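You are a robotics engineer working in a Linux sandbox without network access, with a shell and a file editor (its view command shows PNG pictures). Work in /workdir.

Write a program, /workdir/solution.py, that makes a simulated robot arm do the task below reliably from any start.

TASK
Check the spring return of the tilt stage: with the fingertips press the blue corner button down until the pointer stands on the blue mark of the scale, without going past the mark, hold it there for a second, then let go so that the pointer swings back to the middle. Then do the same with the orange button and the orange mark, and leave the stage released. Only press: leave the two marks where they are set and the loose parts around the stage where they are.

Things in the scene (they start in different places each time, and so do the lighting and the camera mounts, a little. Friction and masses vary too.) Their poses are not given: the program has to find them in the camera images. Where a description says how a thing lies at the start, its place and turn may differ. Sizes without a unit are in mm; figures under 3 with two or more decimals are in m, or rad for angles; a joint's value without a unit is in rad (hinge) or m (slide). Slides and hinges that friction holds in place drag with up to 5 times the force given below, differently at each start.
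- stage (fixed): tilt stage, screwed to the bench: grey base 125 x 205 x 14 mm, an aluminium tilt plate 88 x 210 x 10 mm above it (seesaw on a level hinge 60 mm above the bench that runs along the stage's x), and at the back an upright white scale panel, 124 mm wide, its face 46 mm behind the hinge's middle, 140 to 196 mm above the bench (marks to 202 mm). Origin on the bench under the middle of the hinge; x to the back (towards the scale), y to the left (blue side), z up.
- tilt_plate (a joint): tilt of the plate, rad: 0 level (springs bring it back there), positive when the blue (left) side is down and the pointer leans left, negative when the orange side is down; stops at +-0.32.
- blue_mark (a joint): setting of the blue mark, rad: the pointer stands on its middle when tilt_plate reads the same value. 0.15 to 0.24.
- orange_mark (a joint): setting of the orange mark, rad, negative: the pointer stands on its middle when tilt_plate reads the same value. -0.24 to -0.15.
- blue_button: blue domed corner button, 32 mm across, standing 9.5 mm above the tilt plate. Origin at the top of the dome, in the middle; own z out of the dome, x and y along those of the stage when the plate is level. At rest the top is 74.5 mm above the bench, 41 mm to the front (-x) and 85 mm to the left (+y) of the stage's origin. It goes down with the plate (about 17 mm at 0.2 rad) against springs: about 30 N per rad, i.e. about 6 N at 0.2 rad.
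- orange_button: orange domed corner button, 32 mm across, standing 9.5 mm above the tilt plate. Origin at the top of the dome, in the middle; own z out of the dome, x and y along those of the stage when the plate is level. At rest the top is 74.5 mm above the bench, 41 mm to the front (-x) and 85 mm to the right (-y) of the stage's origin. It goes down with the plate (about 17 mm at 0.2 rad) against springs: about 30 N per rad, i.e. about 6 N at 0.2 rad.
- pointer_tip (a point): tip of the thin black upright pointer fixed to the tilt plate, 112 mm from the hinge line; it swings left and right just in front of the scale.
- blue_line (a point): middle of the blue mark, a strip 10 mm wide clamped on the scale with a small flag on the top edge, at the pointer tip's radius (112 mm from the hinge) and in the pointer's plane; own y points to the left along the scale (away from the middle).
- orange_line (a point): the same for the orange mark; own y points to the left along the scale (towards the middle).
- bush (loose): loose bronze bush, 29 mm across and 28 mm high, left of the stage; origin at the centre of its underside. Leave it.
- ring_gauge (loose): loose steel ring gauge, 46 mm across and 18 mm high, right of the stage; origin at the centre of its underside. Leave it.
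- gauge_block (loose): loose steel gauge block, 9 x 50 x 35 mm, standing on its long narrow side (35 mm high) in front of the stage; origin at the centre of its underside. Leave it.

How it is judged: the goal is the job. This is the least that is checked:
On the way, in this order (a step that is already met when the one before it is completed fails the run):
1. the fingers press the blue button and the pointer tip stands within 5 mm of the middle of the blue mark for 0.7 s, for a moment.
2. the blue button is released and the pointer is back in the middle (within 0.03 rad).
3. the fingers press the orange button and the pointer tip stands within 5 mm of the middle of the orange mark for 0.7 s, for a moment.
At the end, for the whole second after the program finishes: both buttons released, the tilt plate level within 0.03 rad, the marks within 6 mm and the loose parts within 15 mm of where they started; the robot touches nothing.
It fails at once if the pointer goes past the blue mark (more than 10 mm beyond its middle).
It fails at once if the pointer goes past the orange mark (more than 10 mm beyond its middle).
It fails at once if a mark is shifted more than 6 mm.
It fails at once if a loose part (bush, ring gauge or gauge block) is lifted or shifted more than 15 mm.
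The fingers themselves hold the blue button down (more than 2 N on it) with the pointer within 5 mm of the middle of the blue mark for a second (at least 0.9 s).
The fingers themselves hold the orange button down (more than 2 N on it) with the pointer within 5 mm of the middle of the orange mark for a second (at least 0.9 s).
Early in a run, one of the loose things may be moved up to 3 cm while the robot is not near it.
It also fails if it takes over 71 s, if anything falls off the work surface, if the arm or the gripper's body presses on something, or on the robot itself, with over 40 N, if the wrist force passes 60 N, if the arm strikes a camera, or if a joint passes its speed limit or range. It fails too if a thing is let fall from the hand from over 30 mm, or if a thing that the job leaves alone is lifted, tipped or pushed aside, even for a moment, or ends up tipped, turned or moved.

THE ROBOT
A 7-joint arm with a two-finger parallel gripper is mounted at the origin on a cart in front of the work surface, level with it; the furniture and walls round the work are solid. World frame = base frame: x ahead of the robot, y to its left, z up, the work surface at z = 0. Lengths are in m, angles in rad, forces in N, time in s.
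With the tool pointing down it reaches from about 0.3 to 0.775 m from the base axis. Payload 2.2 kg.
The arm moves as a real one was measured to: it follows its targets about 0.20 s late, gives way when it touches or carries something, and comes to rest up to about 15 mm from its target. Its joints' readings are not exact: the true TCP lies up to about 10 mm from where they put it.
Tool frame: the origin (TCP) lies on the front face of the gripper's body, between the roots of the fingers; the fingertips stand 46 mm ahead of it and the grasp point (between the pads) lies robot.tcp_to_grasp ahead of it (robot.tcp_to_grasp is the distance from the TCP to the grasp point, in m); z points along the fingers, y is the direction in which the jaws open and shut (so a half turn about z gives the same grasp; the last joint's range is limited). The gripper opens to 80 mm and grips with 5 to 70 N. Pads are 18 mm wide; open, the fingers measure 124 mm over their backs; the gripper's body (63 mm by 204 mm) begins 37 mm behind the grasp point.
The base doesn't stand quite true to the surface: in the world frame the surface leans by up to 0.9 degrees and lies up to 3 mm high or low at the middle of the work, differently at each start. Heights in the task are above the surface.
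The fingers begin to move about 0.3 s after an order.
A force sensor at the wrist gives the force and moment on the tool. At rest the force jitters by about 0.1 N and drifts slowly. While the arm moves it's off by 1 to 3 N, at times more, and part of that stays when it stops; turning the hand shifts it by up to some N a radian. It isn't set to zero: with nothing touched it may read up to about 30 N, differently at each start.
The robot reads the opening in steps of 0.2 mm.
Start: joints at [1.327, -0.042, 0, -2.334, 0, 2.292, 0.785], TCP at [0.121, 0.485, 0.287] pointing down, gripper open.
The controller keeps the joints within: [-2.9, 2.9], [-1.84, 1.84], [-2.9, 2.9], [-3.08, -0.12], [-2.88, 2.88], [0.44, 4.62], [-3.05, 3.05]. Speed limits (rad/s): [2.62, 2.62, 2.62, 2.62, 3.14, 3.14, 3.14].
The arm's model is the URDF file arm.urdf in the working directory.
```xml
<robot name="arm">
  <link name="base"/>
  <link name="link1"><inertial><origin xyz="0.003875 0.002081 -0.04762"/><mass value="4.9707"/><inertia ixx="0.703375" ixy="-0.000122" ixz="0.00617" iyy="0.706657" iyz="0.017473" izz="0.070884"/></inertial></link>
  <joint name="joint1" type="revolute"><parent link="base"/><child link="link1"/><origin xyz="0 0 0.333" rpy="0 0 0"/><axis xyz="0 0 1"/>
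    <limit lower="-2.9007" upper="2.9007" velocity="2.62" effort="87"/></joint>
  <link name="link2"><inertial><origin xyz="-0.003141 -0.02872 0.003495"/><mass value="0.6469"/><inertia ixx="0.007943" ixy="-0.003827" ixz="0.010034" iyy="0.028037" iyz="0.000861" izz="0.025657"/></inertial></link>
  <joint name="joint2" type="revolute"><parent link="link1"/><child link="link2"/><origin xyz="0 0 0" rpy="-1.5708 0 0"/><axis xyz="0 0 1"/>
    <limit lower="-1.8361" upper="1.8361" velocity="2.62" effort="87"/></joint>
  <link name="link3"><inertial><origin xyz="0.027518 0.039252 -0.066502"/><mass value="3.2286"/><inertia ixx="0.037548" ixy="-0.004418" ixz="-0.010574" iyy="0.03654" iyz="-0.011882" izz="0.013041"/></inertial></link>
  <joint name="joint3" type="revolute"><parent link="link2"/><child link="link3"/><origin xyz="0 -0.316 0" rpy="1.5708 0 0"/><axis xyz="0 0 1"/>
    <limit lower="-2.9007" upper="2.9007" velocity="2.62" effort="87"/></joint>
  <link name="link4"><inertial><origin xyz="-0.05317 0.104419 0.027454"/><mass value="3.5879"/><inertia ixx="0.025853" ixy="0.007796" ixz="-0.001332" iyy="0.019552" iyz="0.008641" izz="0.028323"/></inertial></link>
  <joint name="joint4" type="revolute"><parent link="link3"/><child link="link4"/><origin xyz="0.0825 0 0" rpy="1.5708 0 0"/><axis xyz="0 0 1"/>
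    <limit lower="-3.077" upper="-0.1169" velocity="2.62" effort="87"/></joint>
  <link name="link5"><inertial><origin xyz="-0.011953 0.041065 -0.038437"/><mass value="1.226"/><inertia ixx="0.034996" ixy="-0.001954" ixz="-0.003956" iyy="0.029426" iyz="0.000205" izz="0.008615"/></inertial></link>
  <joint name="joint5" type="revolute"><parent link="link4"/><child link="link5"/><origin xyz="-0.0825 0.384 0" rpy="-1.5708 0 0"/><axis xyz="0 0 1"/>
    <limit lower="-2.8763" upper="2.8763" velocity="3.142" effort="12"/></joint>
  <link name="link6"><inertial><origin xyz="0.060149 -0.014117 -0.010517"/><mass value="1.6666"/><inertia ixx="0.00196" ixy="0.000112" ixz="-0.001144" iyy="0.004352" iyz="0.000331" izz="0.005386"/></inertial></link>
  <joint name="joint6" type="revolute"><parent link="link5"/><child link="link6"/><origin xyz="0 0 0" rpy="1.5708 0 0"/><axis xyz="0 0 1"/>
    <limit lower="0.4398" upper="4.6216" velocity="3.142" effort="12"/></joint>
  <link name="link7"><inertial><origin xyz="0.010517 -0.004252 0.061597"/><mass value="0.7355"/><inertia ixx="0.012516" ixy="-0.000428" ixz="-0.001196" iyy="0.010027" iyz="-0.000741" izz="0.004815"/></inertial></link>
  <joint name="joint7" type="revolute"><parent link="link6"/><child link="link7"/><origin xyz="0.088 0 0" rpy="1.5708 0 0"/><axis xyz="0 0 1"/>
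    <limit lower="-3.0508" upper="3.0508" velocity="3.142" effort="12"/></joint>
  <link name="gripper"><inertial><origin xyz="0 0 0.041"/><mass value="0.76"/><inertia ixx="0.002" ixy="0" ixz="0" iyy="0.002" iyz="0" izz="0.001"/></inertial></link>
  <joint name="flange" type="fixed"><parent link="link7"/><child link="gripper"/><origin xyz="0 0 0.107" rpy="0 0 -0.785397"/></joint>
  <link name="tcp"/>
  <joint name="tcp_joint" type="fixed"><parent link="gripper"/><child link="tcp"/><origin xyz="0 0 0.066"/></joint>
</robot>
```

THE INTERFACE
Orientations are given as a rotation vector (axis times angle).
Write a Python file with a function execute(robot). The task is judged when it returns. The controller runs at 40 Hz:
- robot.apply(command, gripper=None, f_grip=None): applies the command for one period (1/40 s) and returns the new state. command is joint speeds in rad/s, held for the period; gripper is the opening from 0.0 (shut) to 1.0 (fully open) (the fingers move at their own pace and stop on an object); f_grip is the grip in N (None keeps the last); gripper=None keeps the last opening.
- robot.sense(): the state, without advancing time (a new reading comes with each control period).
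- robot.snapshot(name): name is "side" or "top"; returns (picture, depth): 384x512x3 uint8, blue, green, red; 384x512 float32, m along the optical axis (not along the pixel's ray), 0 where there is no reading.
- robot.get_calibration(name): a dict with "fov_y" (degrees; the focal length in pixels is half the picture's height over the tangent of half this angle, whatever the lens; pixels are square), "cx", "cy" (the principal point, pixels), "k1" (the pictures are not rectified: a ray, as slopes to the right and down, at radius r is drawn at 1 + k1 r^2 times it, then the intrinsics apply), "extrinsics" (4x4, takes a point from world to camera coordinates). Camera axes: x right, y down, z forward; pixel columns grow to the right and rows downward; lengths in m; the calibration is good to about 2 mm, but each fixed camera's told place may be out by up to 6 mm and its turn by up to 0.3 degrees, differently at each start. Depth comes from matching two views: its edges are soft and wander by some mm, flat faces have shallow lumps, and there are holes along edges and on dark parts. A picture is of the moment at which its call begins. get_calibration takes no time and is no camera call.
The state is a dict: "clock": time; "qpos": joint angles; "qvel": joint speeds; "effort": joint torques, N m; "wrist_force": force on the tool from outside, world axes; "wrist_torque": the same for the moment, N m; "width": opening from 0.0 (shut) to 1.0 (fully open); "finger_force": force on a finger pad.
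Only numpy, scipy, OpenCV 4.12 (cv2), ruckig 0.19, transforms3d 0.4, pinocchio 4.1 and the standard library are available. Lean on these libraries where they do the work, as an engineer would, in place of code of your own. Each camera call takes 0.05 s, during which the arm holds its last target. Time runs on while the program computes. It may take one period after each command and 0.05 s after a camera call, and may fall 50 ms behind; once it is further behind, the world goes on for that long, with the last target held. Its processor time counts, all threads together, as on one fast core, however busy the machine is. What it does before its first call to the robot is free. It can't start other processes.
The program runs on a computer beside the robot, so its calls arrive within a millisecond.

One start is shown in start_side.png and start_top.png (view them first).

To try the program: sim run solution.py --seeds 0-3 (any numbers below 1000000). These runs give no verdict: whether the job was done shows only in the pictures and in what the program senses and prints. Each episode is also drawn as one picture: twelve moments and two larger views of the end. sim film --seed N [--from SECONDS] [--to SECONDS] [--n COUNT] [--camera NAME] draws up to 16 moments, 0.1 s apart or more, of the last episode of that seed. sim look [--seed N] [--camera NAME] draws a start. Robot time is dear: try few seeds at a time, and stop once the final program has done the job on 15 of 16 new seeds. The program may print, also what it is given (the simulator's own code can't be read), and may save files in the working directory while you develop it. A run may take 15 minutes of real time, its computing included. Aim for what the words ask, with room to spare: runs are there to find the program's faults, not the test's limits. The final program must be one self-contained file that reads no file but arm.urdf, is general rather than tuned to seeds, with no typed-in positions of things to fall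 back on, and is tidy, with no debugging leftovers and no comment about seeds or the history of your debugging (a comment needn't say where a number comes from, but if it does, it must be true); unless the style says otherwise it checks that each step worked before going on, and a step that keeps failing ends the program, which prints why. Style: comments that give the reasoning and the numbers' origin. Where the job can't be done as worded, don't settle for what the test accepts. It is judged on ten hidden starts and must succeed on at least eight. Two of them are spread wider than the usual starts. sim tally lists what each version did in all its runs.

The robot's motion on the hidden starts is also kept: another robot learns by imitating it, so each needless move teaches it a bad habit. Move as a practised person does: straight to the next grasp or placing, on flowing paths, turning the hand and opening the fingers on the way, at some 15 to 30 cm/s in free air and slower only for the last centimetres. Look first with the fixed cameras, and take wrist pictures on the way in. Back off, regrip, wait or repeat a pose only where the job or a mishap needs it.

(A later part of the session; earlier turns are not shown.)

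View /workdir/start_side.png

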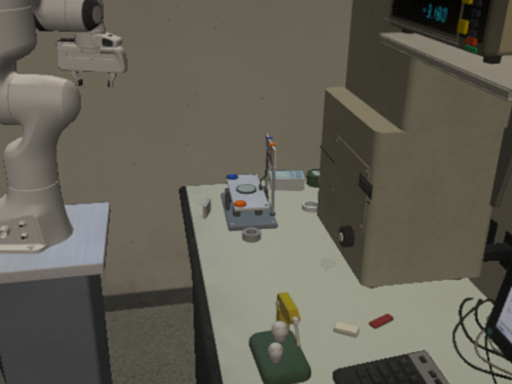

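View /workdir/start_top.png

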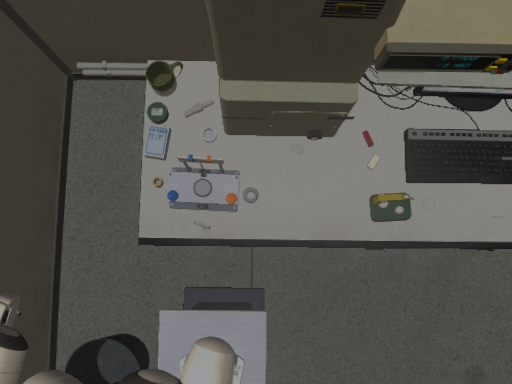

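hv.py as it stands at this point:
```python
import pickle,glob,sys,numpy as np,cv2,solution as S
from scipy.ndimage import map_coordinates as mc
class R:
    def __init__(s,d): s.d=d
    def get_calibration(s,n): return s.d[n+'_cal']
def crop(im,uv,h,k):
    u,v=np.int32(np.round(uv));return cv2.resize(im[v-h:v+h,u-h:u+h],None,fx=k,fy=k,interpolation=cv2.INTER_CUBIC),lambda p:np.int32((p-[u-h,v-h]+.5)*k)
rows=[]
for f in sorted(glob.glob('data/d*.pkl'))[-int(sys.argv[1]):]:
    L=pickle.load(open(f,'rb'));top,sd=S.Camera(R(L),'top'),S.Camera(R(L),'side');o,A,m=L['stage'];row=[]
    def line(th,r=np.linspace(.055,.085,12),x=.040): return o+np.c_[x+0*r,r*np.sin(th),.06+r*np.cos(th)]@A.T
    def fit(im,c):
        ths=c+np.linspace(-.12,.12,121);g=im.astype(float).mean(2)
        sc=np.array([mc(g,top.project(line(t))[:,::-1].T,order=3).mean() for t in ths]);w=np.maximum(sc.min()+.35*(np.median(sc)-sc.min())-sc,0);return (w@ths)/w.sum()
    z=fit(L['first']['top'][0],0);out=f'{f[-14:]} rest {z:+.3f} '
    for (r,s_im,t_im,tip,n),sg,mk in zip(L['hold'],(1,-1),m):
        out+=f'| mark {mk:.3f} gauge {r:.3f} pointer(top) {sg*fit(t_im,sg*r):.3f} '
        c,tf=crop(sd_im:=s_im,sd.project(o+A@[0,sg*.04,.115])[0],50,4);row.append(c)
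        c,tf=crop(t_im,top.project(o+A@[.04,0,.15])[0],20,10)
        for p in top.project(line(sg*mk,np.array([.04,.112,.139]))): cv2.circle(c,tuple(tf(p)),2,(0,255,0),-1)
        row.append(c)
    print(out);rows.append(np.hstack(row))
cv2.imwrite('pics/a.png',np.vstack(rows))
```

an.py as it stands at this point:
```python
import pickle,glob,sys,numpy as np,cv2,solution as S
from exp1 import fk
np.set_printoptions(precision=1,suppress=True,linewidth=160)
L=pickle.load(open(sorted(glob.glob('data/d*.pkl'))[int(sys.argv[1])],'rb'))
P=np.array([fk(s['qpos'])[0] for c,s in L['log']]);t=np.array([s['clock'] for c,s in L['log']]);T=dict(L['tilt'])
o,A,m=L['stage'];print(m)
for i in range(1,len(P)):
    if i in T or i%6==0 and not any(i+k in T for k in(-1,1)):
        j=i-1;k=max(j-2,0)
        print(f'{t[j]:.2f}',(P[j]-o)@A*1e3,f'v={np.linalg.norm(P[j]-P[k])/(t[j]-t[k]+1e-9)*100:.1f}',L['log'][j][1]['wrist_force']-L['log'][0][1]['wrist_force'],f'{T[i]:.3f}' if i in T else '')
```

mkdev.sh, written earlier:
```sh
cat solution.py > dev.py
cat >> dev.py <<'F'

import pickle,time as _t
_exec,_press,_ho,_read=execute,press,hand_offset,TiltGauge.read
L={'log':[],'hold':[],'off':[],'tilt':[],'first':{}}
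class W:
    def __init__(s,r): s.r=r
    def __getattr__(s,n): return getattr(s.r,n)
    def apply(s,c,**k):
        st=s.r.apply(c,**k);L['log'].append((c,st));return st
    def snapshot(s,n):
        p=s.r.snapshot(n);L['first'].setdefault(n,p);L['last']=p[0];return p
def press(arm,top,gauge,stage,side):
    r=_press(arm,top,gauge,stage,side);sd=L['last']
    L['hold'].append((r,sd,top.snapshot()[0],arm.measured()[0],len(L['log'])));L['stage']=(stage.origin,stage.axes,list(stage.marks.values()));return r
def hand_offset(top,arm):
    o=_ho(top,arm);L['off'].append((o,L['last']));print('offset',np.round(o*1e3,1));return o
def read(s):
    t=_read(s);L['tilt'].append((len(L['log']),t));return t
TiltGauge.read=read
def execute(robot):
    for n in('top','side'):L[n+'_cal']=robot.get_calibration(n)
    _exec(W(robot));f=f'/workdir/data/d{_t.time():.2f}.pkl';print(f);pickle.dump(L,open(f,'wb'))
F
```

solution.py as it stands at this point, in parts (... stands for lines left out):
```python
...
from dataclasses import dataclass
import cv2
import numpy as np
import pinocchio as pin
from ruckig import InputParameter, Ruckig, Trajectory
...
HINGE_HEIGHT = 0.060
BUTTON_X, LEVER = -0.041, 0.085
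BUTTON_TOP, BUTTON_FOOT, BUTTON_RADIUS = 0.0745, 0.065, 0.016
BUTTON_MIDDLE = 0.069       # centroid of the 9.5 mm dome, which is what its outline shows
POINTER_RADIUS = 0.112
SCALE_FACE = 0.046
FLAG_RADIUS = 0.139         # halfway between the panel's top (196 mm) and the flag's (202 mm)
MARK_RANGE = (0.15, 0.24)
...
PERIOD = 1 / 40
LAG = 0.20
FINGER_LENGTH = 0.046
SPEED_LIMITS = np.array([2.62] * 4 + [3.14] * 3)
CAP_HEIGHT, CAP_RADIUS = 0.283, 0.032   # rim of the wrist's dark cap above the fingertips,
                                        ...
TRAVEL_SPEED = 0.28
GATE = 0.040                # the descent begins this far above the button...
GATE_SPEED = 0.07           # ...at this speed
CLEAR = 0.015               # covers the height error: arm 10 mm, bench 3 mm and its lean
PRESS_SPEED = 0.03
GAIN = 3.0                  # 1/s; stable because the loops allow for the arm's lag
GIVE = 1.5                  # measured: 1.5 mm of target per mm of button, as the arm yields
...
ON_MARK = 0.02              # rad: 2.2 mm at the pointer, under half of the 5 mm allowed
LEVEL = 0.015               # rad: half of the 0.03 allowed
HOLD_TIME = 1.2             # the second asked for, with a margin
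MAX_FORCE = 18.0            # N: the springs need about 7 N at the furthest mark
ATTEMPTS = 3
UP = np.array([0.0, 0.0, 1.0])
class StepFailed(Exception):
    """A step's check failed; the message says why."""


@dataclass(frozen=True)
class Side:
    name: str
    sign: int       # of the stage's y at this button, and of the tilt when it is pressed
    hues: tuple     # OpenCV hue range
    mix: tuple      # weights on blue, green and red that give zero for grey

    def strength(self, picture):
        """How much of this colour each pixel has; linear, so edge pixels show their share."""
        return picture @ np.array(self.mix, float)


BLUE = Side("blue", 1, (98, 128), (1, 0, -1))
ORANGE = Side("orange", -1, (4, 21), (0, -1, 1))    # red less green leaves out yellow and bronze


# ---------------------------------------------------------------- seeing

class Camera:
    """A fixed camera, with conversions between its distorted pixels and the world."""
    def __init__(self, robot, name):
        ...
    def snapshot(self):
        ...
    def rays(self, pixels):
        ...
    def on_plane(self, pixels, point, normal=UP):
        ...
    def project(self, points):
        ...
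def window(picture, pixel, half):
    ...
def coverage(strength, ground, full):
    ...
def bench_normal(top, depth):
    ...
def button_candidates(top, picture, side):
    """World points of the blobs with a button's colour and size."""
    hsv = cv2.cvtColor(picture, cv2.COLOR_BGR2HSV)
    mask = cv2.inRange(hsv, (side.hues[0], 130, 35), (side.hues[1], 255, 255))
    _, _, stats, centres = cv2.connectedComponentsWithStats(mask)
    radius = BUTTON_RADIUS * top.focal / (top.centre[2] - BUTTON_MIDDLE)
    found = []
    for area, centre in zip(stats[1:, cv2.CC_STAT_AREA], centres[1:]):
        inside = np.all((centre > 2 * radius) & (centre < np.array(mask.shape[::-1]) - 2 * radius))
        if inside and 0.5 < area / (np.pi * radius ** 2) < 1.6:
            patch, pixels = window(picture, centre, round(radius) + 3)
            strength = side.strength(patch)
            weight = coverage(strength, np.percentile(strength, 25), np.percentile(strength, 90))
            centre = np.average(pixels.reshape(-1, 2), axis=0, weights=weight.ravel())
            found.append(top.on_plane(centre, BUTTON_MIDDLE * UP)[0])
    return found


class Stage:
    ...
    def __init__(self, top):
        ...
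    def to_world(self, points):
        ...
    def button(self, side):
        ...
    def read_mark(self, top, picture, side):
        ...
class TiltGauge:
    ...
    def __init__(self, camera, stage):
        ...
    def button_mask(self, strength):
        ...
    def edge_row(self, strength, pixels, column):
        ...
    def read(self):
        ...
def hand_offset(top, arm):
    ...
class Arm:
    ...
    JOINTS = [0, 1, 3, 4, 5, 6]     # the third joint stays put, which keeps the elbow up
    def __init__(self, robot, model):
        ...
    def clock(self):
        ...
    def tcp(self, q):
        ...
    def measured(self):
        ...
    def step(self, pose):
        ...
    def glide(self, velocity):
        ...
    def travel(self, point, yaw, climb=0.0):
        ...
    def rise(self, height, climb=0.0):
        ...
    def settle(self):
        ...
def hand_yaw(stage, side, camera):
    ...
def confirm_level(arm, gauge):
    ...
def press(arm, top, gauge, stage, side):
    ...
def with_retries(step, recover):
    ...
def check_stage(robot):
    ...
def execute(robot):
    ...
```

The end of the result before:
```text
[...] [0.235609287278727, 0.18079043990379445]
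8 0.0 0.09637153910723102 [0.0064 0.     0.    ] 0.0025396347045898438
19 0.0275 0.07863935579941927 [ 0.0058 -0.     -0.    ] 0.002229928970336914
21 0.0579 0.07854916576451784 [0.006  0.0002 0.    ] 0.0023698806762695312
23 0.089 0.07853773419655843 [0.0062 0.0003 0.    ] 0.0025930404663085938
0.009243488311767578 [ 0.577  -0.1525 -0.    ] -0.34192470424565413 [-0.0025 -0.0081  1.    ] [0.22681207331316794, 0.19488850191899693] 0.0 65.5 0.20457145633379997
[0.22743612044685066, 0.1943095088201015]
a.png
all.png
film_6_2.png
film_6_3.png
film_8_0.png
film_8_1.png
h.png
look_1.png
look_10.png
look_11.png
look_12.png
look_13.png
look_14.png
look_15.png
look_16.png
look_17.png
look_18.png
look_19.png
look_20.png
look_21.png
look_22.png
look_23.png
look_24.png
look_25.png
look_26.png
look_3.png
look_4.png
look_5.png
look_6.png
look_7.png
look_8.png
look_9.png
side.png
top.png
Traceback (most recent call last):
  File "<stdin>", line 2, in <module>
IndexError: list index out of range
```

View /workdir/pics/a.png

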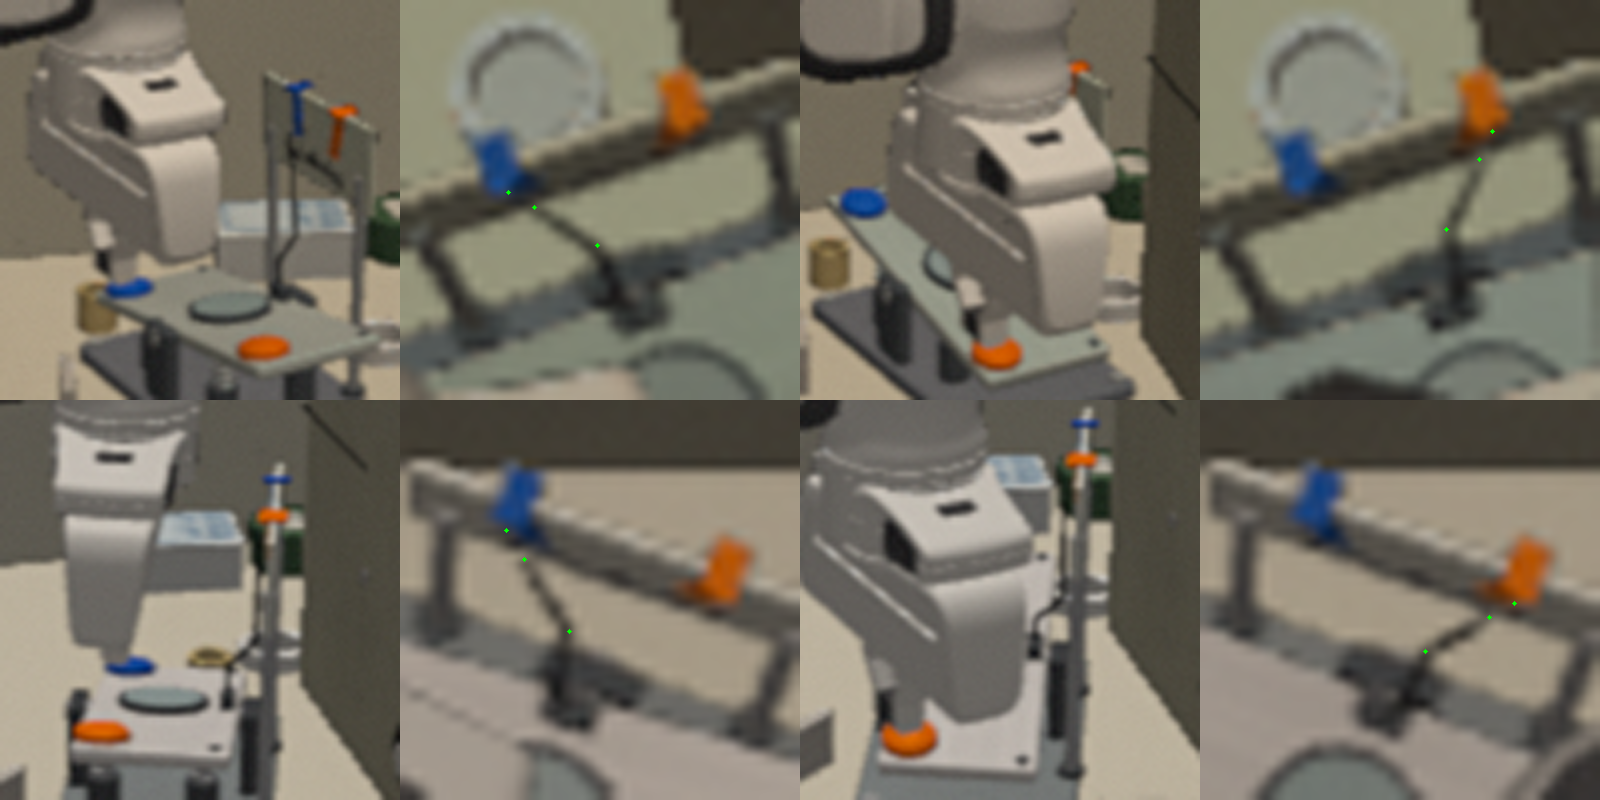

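```bash
cd /workdir; python - <<'E'
import cv2,numpy as np,glob
T=[cv2.imread(f'/workdir/pics/look_{i}.png') for i in range(3,27)];print(len(T),T[0].shape)
T=[cv2.putText(t[90:260,130:430].copy(),str(100+i),(240,160),0,.6,(0,255,255),2) for i,t in enumerate(T)]
cv2.imwrite('/workdir/pics/a.png',np.vstack([np.hstack(T[i:i+4]) for i in range(0,24,4)]))
E
```

View /workdir/pics/a.png

```text
24 (384, 512, 3)
```

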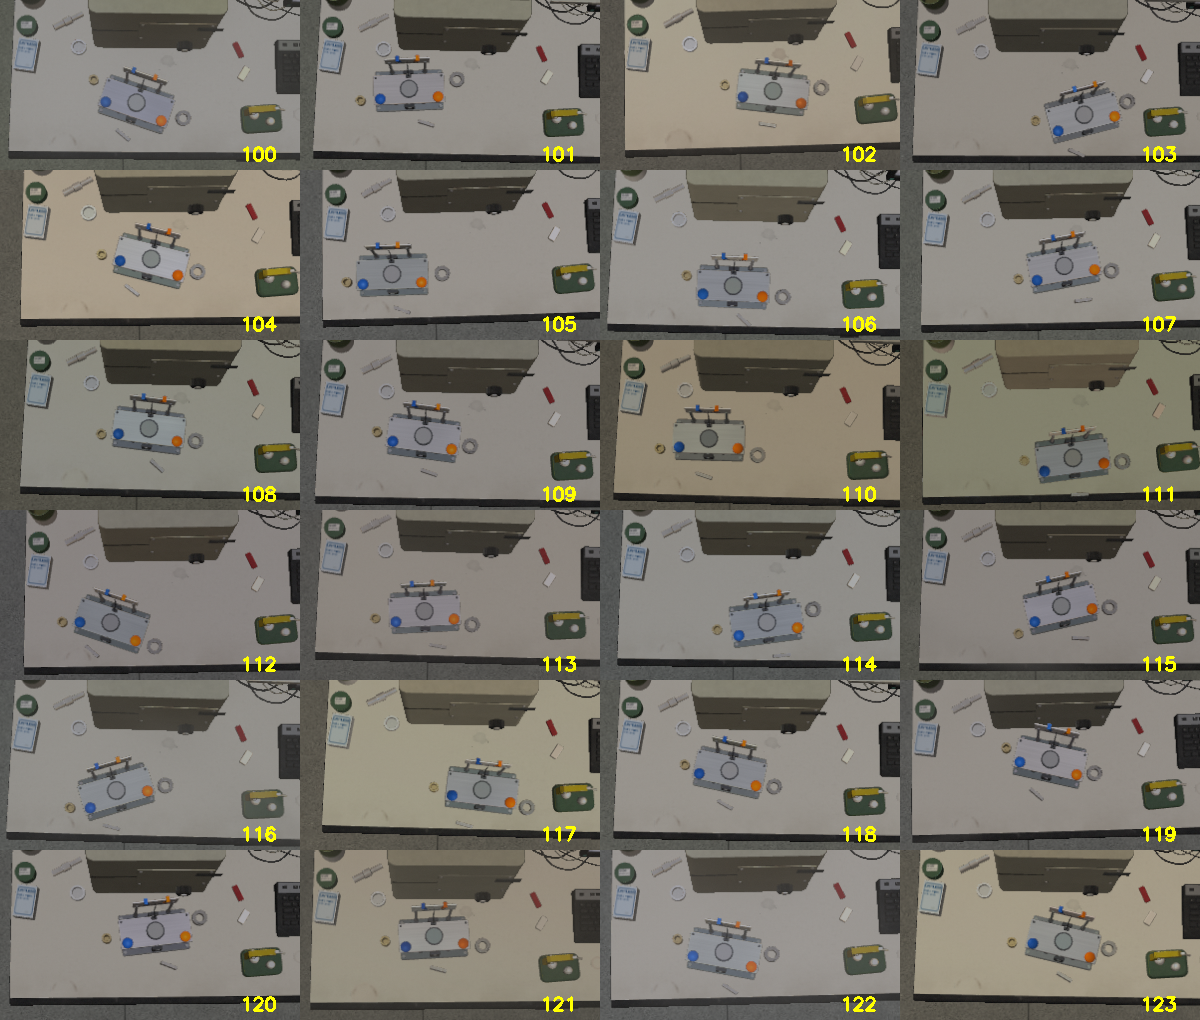

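```bash
cd /workdir; python - <<'E'
import cv2,numpy as np
for i in range(3,27):
    im=cv2.imread(f'pics/look_{i}.png')[100:250,140:380];h=cv2.cvtColor(im,cv2.COLOR_BGR2HSV);o=str(97+i)
    for lo,hi in((98,128),(4,21)):
        for smin in(130,90):
            n,l,st,c=cv2.connectedComponentsWithStats(cv2.inRange(h,(lo,smin,35),(hi,255,255)))
            o+=f' {sorted(st[1:,4].tolist())[::-1][:3]}'
        if n>1:o+=f' hsv{np.median(h[l==1+np.argmax(st[1:,4])],0)} |'
    print(o)
E
for i in 103 117 111 121; do sim look --seed $i --camera side; done
python - <<'E'
import cv2,numpy as np
T=[cv2.imread(f'/workdir/pics/look_{i}.png') for i in range(27,31)]
cv2.imwrite('/workdir/pics/a.png',np.vstack([np.hstack(T[:2]),np.hstack(T[2:])]))
E
```

View /workdir/pics/a.png

```text
100 [71, 12] [83, 20, 1] hsv[110. 146. 137.] | [79, 19] [89, 27, 8] hsv[ 12. 180. 173.] |
101 [80, 21, 1] [84, 25, 2] hsv[109. 199. 142.] | [83, 25] [91, 29, 5] hsv[ 14. 240. 174.] |
102 [69, 13] [79, 20] hsv[111. 149. 123.] | [81, 21] [90, 30, 1] hsv[ 11. 191. 150.] |
103 [78, 19] [86, 22, 1] hsv[108.  195.  137.5] | [85, 25] [92, 33, 3] hsv[ 16. 239. 169.] |
104 [79, 18] [85, 22, 1] hsv[108. 199. 132.] | [87, 28] [93, 35, 14] hsv[ 13. 240. 179.] |
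105 [82, 20] [87, 23, 2] hsv[109. 197. 149.] | [88, 24] [93, 31, 6] hsv[ 14. 238. 177.] |
106 [84, 19] [89, 22, 2] hsv[108. 203. 138.] | [90, 22] [93, 30, 5] hsv[ 13. 240. 174.] |
107 [80, 16] [87, 23, 1] hsv[108. 202. 138.] | [86, 27] [92, 32, 2] hsv[ 15. 241. 176.] |
108 [79, 19] [86, 26, 2] hsv[108. 197. 121.] | [84, 25] [90, 35, 2] hsv[ 13.  238.5 163. ] |
109 [81, 18] [89, 28, 2] hsv[109. 201. 133.] | [89, 24] [94, 30, 7] hsv[ 15. 238. 166.] |
110 [75, 18] [85, 22, 1] hsv[108. 198. 112.] | [85, 28, 1] [97, 57, 33] hsv[ 13. 237. 152.] |
111 [79, 18] [90, 20, 1] hsv[108.  195.5 102. ] | [86, 26] [94, 35, 3] hsv[ 13.  237.  140.5] |
112 [81, 18] [86, 22, 2] hsv[108.  197.  128.5] | [86, 23] [94, 26, 8] hsv[ 15. 239. 161.] |
113 [74, 16] [85, 23, 1] hsv[110. 169. 133.] | [84, 21] [87, 26, 1] hsv[ 13. 204. 163.] |
114 [84, 19, 1] [92, 24, 2] hsv[109.  196.5 150. ] | [88, 25] [94, 31, 1] hsv[ 15. 236. 168.] |
115 [79, 18] [86, 25, 1] hsv[108.  199.  132.5] | [85, 26] [91, 34] hsv[ 13. 239. 158.] |
116 [79, 13] [92, 22, 1] hsv[110.  167.5 143. ] | [84, 22] [95, 30] hsv[ 13. 191. 171.] |
117 [77, 16] [86, 20, 1] hsv[108.  198.  126.5] | [86, 25] [91, 30, 5] hsv[ 13. 240. 175.] |
118 [78, 20] [87, 24, 2] hsv[109. 202. 137.] | [84, 25] [89, 29, 4] hsv[ 15. 241. 178.] |
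119 [77, 23] [87, 29] hsv[108. 202. 148.] | [84, 22] [92, 31, 4] hsv[ 14. 239. 171.] |
120 [79, 20] [86, 25, 2] hsv[109. 201. 154.] | [86, 28] [91, 35, 6] hsv[ 16. 240. 172.] |
121 [65, 12] [76, 18] hsv[111. 147. 118.] | [75, 21] [85, 32, 11] hsv[ 11. 192. 150.] |
122 [75, 15] [88, 21, 1] hsv[110. 157. 159.] | [82, 18] [93, 28, 8] hsv[ 11. 180. 177.] |
123 [73, 17] [86, 25, 1] hsv[108.  198.  128.5] | [83, 26] [93, 39, 20] hsv[ 13. 239. 163.] |
picture: /workdir/pics/look_27.png
picture: /workdir/pics/look_28.png
picture: /workdir/pics/look_29.png
picture: /workdir/pics/look_30.png
```

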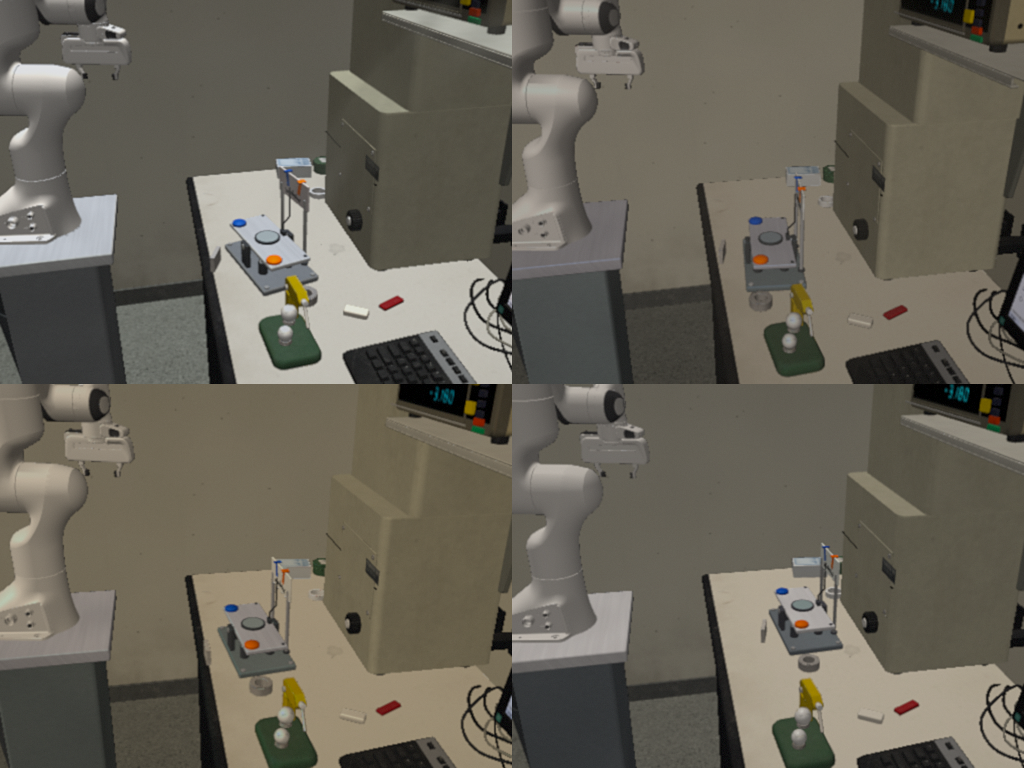

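```bash
cd /workdir; python - <<'E'
s=open('solution.py').read()
def rep(a,b):
    global s
    assert s.count(a)==1,a
    s=s.replace(a,b)
rep('''    hues: tuple     # OpenCV hue range
''','''    hues: tuple     # OpenCV hue range
    palest: int     # least saturation: below a hazy button's, above the bench's in warm light
''')
rep('(98, 128), (1','(98, 128), 80, (1');rep('(4, 21), (0, -1, 1))    # red less green leaves out yellow and bronze','(3, 22), 125, (0, -1, 1))   # red less green leaves out yellow')
rep('side.hues[0], 130, 35','side.hues[0], side.palest, 35')
open('solution.py','w').write(s)
E
sh mkdev.sh; for s in 103 112 120 121; do sim run dev.py --seeds $s; done; python hv.py 4; python an.py -3 | cut -c1-90 | sed -n '18,200p'
```

View /workdir/pics/a.png

```text
seed 103: ran (14.42 s)
  peaks (forces smoothed over 0.04 s; joint_speed as a share of its limit): {'wrist_N': 9.31, 'joint_speed': 0.34}
  printed:
    offset [1.  8.4 0. ]
    blue mark at 0.168 rad: held at 0.164 rad, -0.4 mm from its middle
    blue released: plate back at -0.000 rad
    offset [ 0.6  8.6 -0. ]
    orange mark at 0.237 rad: held at 0.233 rad, -0.5 mm from its middle
    orange released: plate back at -0.000 rad
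    /workdir/data/d1799215892.25.pkl
seed 103 drawn, picture: /workdir/pics/film_9_103.png
1 run
seed 112: ran (13.4 s)
  peaks (forces smoothed over 0.04 s; joint_speed as a share of its limit): {'wrist_N': 6.51, 'joint_speed': 0.49}
  printed:
    offset [ 2.6  7.6 -0. ]
    blue mark at 0.168 rad: held at 0.165 rad, -0.4 mm from its middle
    blue released: plate back at +0.000 rad
    offset [3.5 5.2 0. ]
    orange mark at 0.168 rad: held at 0.165 rad, -0.4 mm from its middle
    orange released: plate back at +0.000 rad
    /workdir/data/d1799215993.75.pkl
seed 112 drawn, picture: /workdir/pics/film_10_112.png
1 run
seed 120: ran (14.57 s)
  peaks (forces smoothed over 0.04 s; joint_speed as a share of its limit): {'wrist_N': 9.42, 'joint_speed': 0.29}
  printed:
    offset [-1.2 -3.8  0. ]
    blue mark at 0.196 rad: held at 0.193 rad, -0.3 mm from its middle
    blue released: plate back at +0.001 rad
    offset [-0.8 -5.  -0. ]
    orange mark at 0.235 rad: held at 0.232 rad, -0.4 mm from its middle
    orange released: plate back at +0.000 rad
    /workdir/data/d1799216122.67.pkl
seed 120 drawn, picture: /workdir/pics/film_11_120.png
1 run
seed 121: ran (14.17 s)
  peaks (forces smoothed over 0.04 s; joint_speed as a share of its limit): {'wrist_N': 8.85, 'joint_speed': 0.28}
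  printed:
    offset [-3.3 -4.3  0. ]
    blue mark at 0.211 rad: held at 0.207 rad, -0.4 mm from its middle
    blue released: plate back at +0.000 rad
    offset [-3.2 -4.9 -0. ]
    orange mark at 0.221 rad: held at 0.220 rad, -0.2 mm from its middle
    orange released: plate back at +0.000 rad
    /workdir/data/d1799216238.34.pkl
seed 121 drawn, picture: /workdir/pics/film_12_121.png
1 run
9215892.25.pkl rest -0.039 | mark 0.168 gauge 0.164 pointer(top) 0.161 | mark 0.237 gauge 0.233 pointer(top) 0.329 
9215993.75.pkl rest +0.005 | mark 0.168 gauge 0.165 pointer(top) 0.191 | mark 0.168 gauge 0.165 pointer(top) 0.181 
9216122.67.pkl rest -0.015 | mark 0.196 gauge 0.193 pointer(top) 0.217 | mark 0.235 gauge 0.232 pointer(top) 0.274 
9216238.34.pkl rest -0.009 | mark 0.211 gauge 0.207 pointer(top) 0.215 | mark 0.221 gauge 0.220 pointer(top) 0.244 
2.65 [-55.   81.4 132.5] v=14.4 [ 0.9 -1.5  0.6] 
2.80 [-46.4  78.2 122.3] v=8.2 [ 1.9 -0.5  0. ] -0.000
2.90 [-45.3  78.9 115.9] v=6.5 [0.8 0.6 0.1] 0.000
3.00 [-45.4  79.3 109.7] v=6.3 [-0.1 -1.2  0.5] 0.000
3.10 [-45.9  79.7 103.7] v=6.0 [-0.6 -1.2 -0.8] -0.000
3.20 [-46.2  79.9  98.2] v=5.5 [-0.3 -0.7 -0.8] 0.000
3.30 [-46.   80.   93.3] v=4.8 [-0.1 -0.5 -0.9] -0.000
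3.40 [-45.6  80.2  89.1] v=4.2 [-0.2 -0.3  0.2] 0.000
3.50 [-45.   80.5  85.5] v=3.7 [ 0.3 -0.3 -0.5] 0.000
3.60 [-44.3  80.8  82.2] v=3.3 [-0.1 -0.2  0.7] 0.000
3.70 [-43.7  80.8  79.2] v=3.1 [-0.4 -0.4 -0.3] 0.000
3.80 [-43.1  80.4  76.3] v=3.0 [-0.4 -0.7  0. ] 0.001
3.90 [-42.5  80.   73.6] v=2.8 [-0.1  0.   1. ] 0.019
4.00 [-42.3  80.   71.4] v=2.2 [-0.1  1.4  1.5] 0.045
4.10 [-42.3  80.2  69.4] v=2.0 [-0.7  1.4  2.5] 0.067
4.20 [-42.3  80.4  67.5] v=1.9 [-1.   1.5  3.8] 0.089
4.30 [-42.3  80.5  65.6] v=1.9 [-0.7  1.   4.5] 0.110
4.40 [-42.3  80.6  63.9] v=1.7 [-1.   1.1  4. ] 0.130
4.50 [-42.3  80.6  62.6] v=1.3 [-1.6  1.3  4.5] 0.145
4.60 [-42.3  80.6  61.7] v=0.8 [-2.1  1.2  4.9] 0.157
4.70 [-42.3  80.6  61.3] v=0.4 [-1.9  1.3  5.1] 0.162
4.80 [-42.3  80.7  61.2] v=0.1 [-2.   1.2  5.1] 0.162
4.90 [-42.3  80.7  61.2] v=0.0 [-1.9  1.3  5. ] 0.162
5.00 [-42.3  80.7  61.2] v=0.0 [-1.8  1.2  5. ] 0.163
5.10 [-42.3  80.7  61.2] v=0.0 [-1.9  1.4  5.1] 0.162
5.20 [-42.3  80.7  61.2] v=0.0 [-1.9  1.4  5.2] 0.162
5.30 [-42.3  80.7  61.2] v=0.0 [-1.9  1.3  5. ] 0.162
5.40 [-42.3  80.7  61.2] v=0.0 [-1.9  1.2  4.9] 0.162
5.50 [-42.3  80.7  61.2] v=0.0 [-2.   1.2  5. ] 0.162
5.60 [-42.3  80.6  61.1] v=0.1 [-1.9  1.3  5.1] 0.163
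5.70 [-42.3  80.6  61.1] v=0.1 [-2.   1.3  5.2] 0.164
5.80 [-42.3  80.7  61. ] v=0.1 [-1.9  1.2  5. ] 0.165
5.95 [-42.3  80.7  61. ] v=0.0 [-1.9  1.3  5. ] 
6.10 [-42.2  80.7  61. ] v=0.0 [-2.1  1.3  5.4] 
6.25 [-42.1  80.7  61.1] v=0.1 [-3.6  1.1  5.2] 
6.40 [-41.4  80.9  63.6] v=3.3 [-3.4  0.2  1.9] 
6.55 [-37.6  81.6  74.7] v=9.8 [-0.7 -0.4  0.7] 
6.70 [-33.6  81.5  90.1] v=10.5 [ 0.5 -0.5  0.5] 
6.85 [-29.9  74.5 102.1] v=10.2 [ 0.9 -0.6  0.6] 
7.00 [-27.6  50.4 105.9] v=20.4 [-0.3  1.   0.8] 
7.15 [-27.2  11.6 106.8] v=27.6 [ 1.4 -0.5 -0.6] 
7.30 [-27.7 -29.8 109.2] v=27.0 [-0.2 -0.3  0.9] 
7.45 [-29.3 -63.7 112.9] v=19.9 [ 0.2 -1.5 -0.8] 
7.60 [-31.7 -82.2 115.5] v=8.8 [ 0.1 -2.  -1.1] 0.000
7.80 [-36.3 -85.7 112.7] v=2.9 [ 0.1 -0.1  0.6] 0.000
7.90 [-38.  -85.6 109.8] v=3.5 [ 0.1 -0.9  0.5] 0.000
8.00 [-39.6 -85.6 104.9] v=5.1 [-0.3 -0.  -0.1] 0.000
8.10 [-41.1 -85.8  99.2] v=5.9 [-0.  -0.5 -0.2] -0.000
8.20 [-42.2 -85.9  93.8] v=5.5 [ 0.4 -0.2  0.2] -0.000
8.30 [-42.8 -85.9  89.1] v=4.7 [ 0.3 -0.9 -0.3] 0.000
8.40 [-43.1 -86.   85.3] v=3.9 [ 0.1 -0.2 -0.3] -0.000
8.50 [-43.4 -86.   81.9] v=3.3 [-0. -1.  0.] 0.000
8.60 [-43.7 -86.3  79. ] v=3.0 [-0.1 -1.   0.1] 0.000
8.70 [-43.9 -86.9  76.1] v=2.9 [ 0.3 -0.3  0. ] 0.000
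8.80 [-43.9 -87.6  73.5] v=2.7 [0.1 0.1 1.4] -0.023
8.90 [-43.9 -87.9  71.3] v=2.3 [0.2 0.6 2.2] -0.049
9.00 [-43.9 -88.1  69.3] v=2.0 [-0.   0.4  2.9] -0.072
9.10 [-43.9 -88.2  67.3] v=2.0 [-0.3 -0.2  2.5] -0.095
9.20 [-44.  -88.3  65.4] v=1.9 [-0.3  0.5  3.3] -0.116
9.30 [-44.  -88.4  63.8] v=1.6 [-0.1  0.4  4.1] -0.135
9.40 [-44.  -88.4  62.7] v=1.1 [-0.3  0.2  4.7] -0.150
9.50 [-44.  -88.4  62. ] v=0.7 [-0.6  0.7  4.9] -0.156
9.60 [-44.  -88.4  61.7] v=0.3 [-0.4  0.4  4.6] -0.160
9.70 [-44.  -88.4  61.7] v=0.0 [-0.5  0.3  5. ] -0.161
9.80 [-44.  -88.4  61.7] v=0.0 [-0.5  0.4  4.9] -0.161
9.90 [-44.  -88.4  61.7] v=0.0 [-0.5  0.4  4.8] -0.161
10.00 [-44.  -88.4  61.7] v=0.0 [-0.5  0.4  5. ] -0.161
10.10 [-44.  -88.4  61.6] v=0.0 [-0.6  0.6  5.1] -0.162
10.20 [-44.  -88.4  61.6] v=0.1 [-0.5  0.3  4.9] -0.163
10.30 [-44.  -88.4  61.4] v=0.1 [-0.5  0.3  5.2] -0.163
10.40 [-44.  -88.4  61.4] v=0.1 [-0.4  0.5  5.1] -0.165
10.50 [-44.  -88.4  61.4] v=0.0 [-0.6  0.4  5. ] -0.165
10.60 [-44.  -88.4  61.4] v=0.0 [-0.7  0.5  5. ] -0.164
10.70 [-44.  -88.4  61.4] v=0.0 [-0.6  0.4  5. ] -0.165
10.90 [-44.  -88.4  61.4] v=0.0 [-0.4  0.4  4.9] 
11.05 [-44.  -88.4  61.4] v=0.0 [-0.6  0.5  4.9] 
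11.20 [-43.7 -88.4  61.8] v=0.9 [-3.1  1.4  3.8] 
11.35 [-43.  -88.3  67.8] v=6.4 [-1.4  1.2  1.3] 
11.50 [-39.9 -88.6  83. ] v=11.7 [-0.2  0.1 -0.4] 
11.65 [-37.5 -88.9  99.4] v=10.0 [0.3 0.2 0.7] 
11.80 [-36.3 -88.8 108.3] v=3.8 [ 0.3 -1.2  1.1] 
11.95 [-36.3 -88.8 109.4] v=0.2 [ 0.4 -0.7 -0. ]
```

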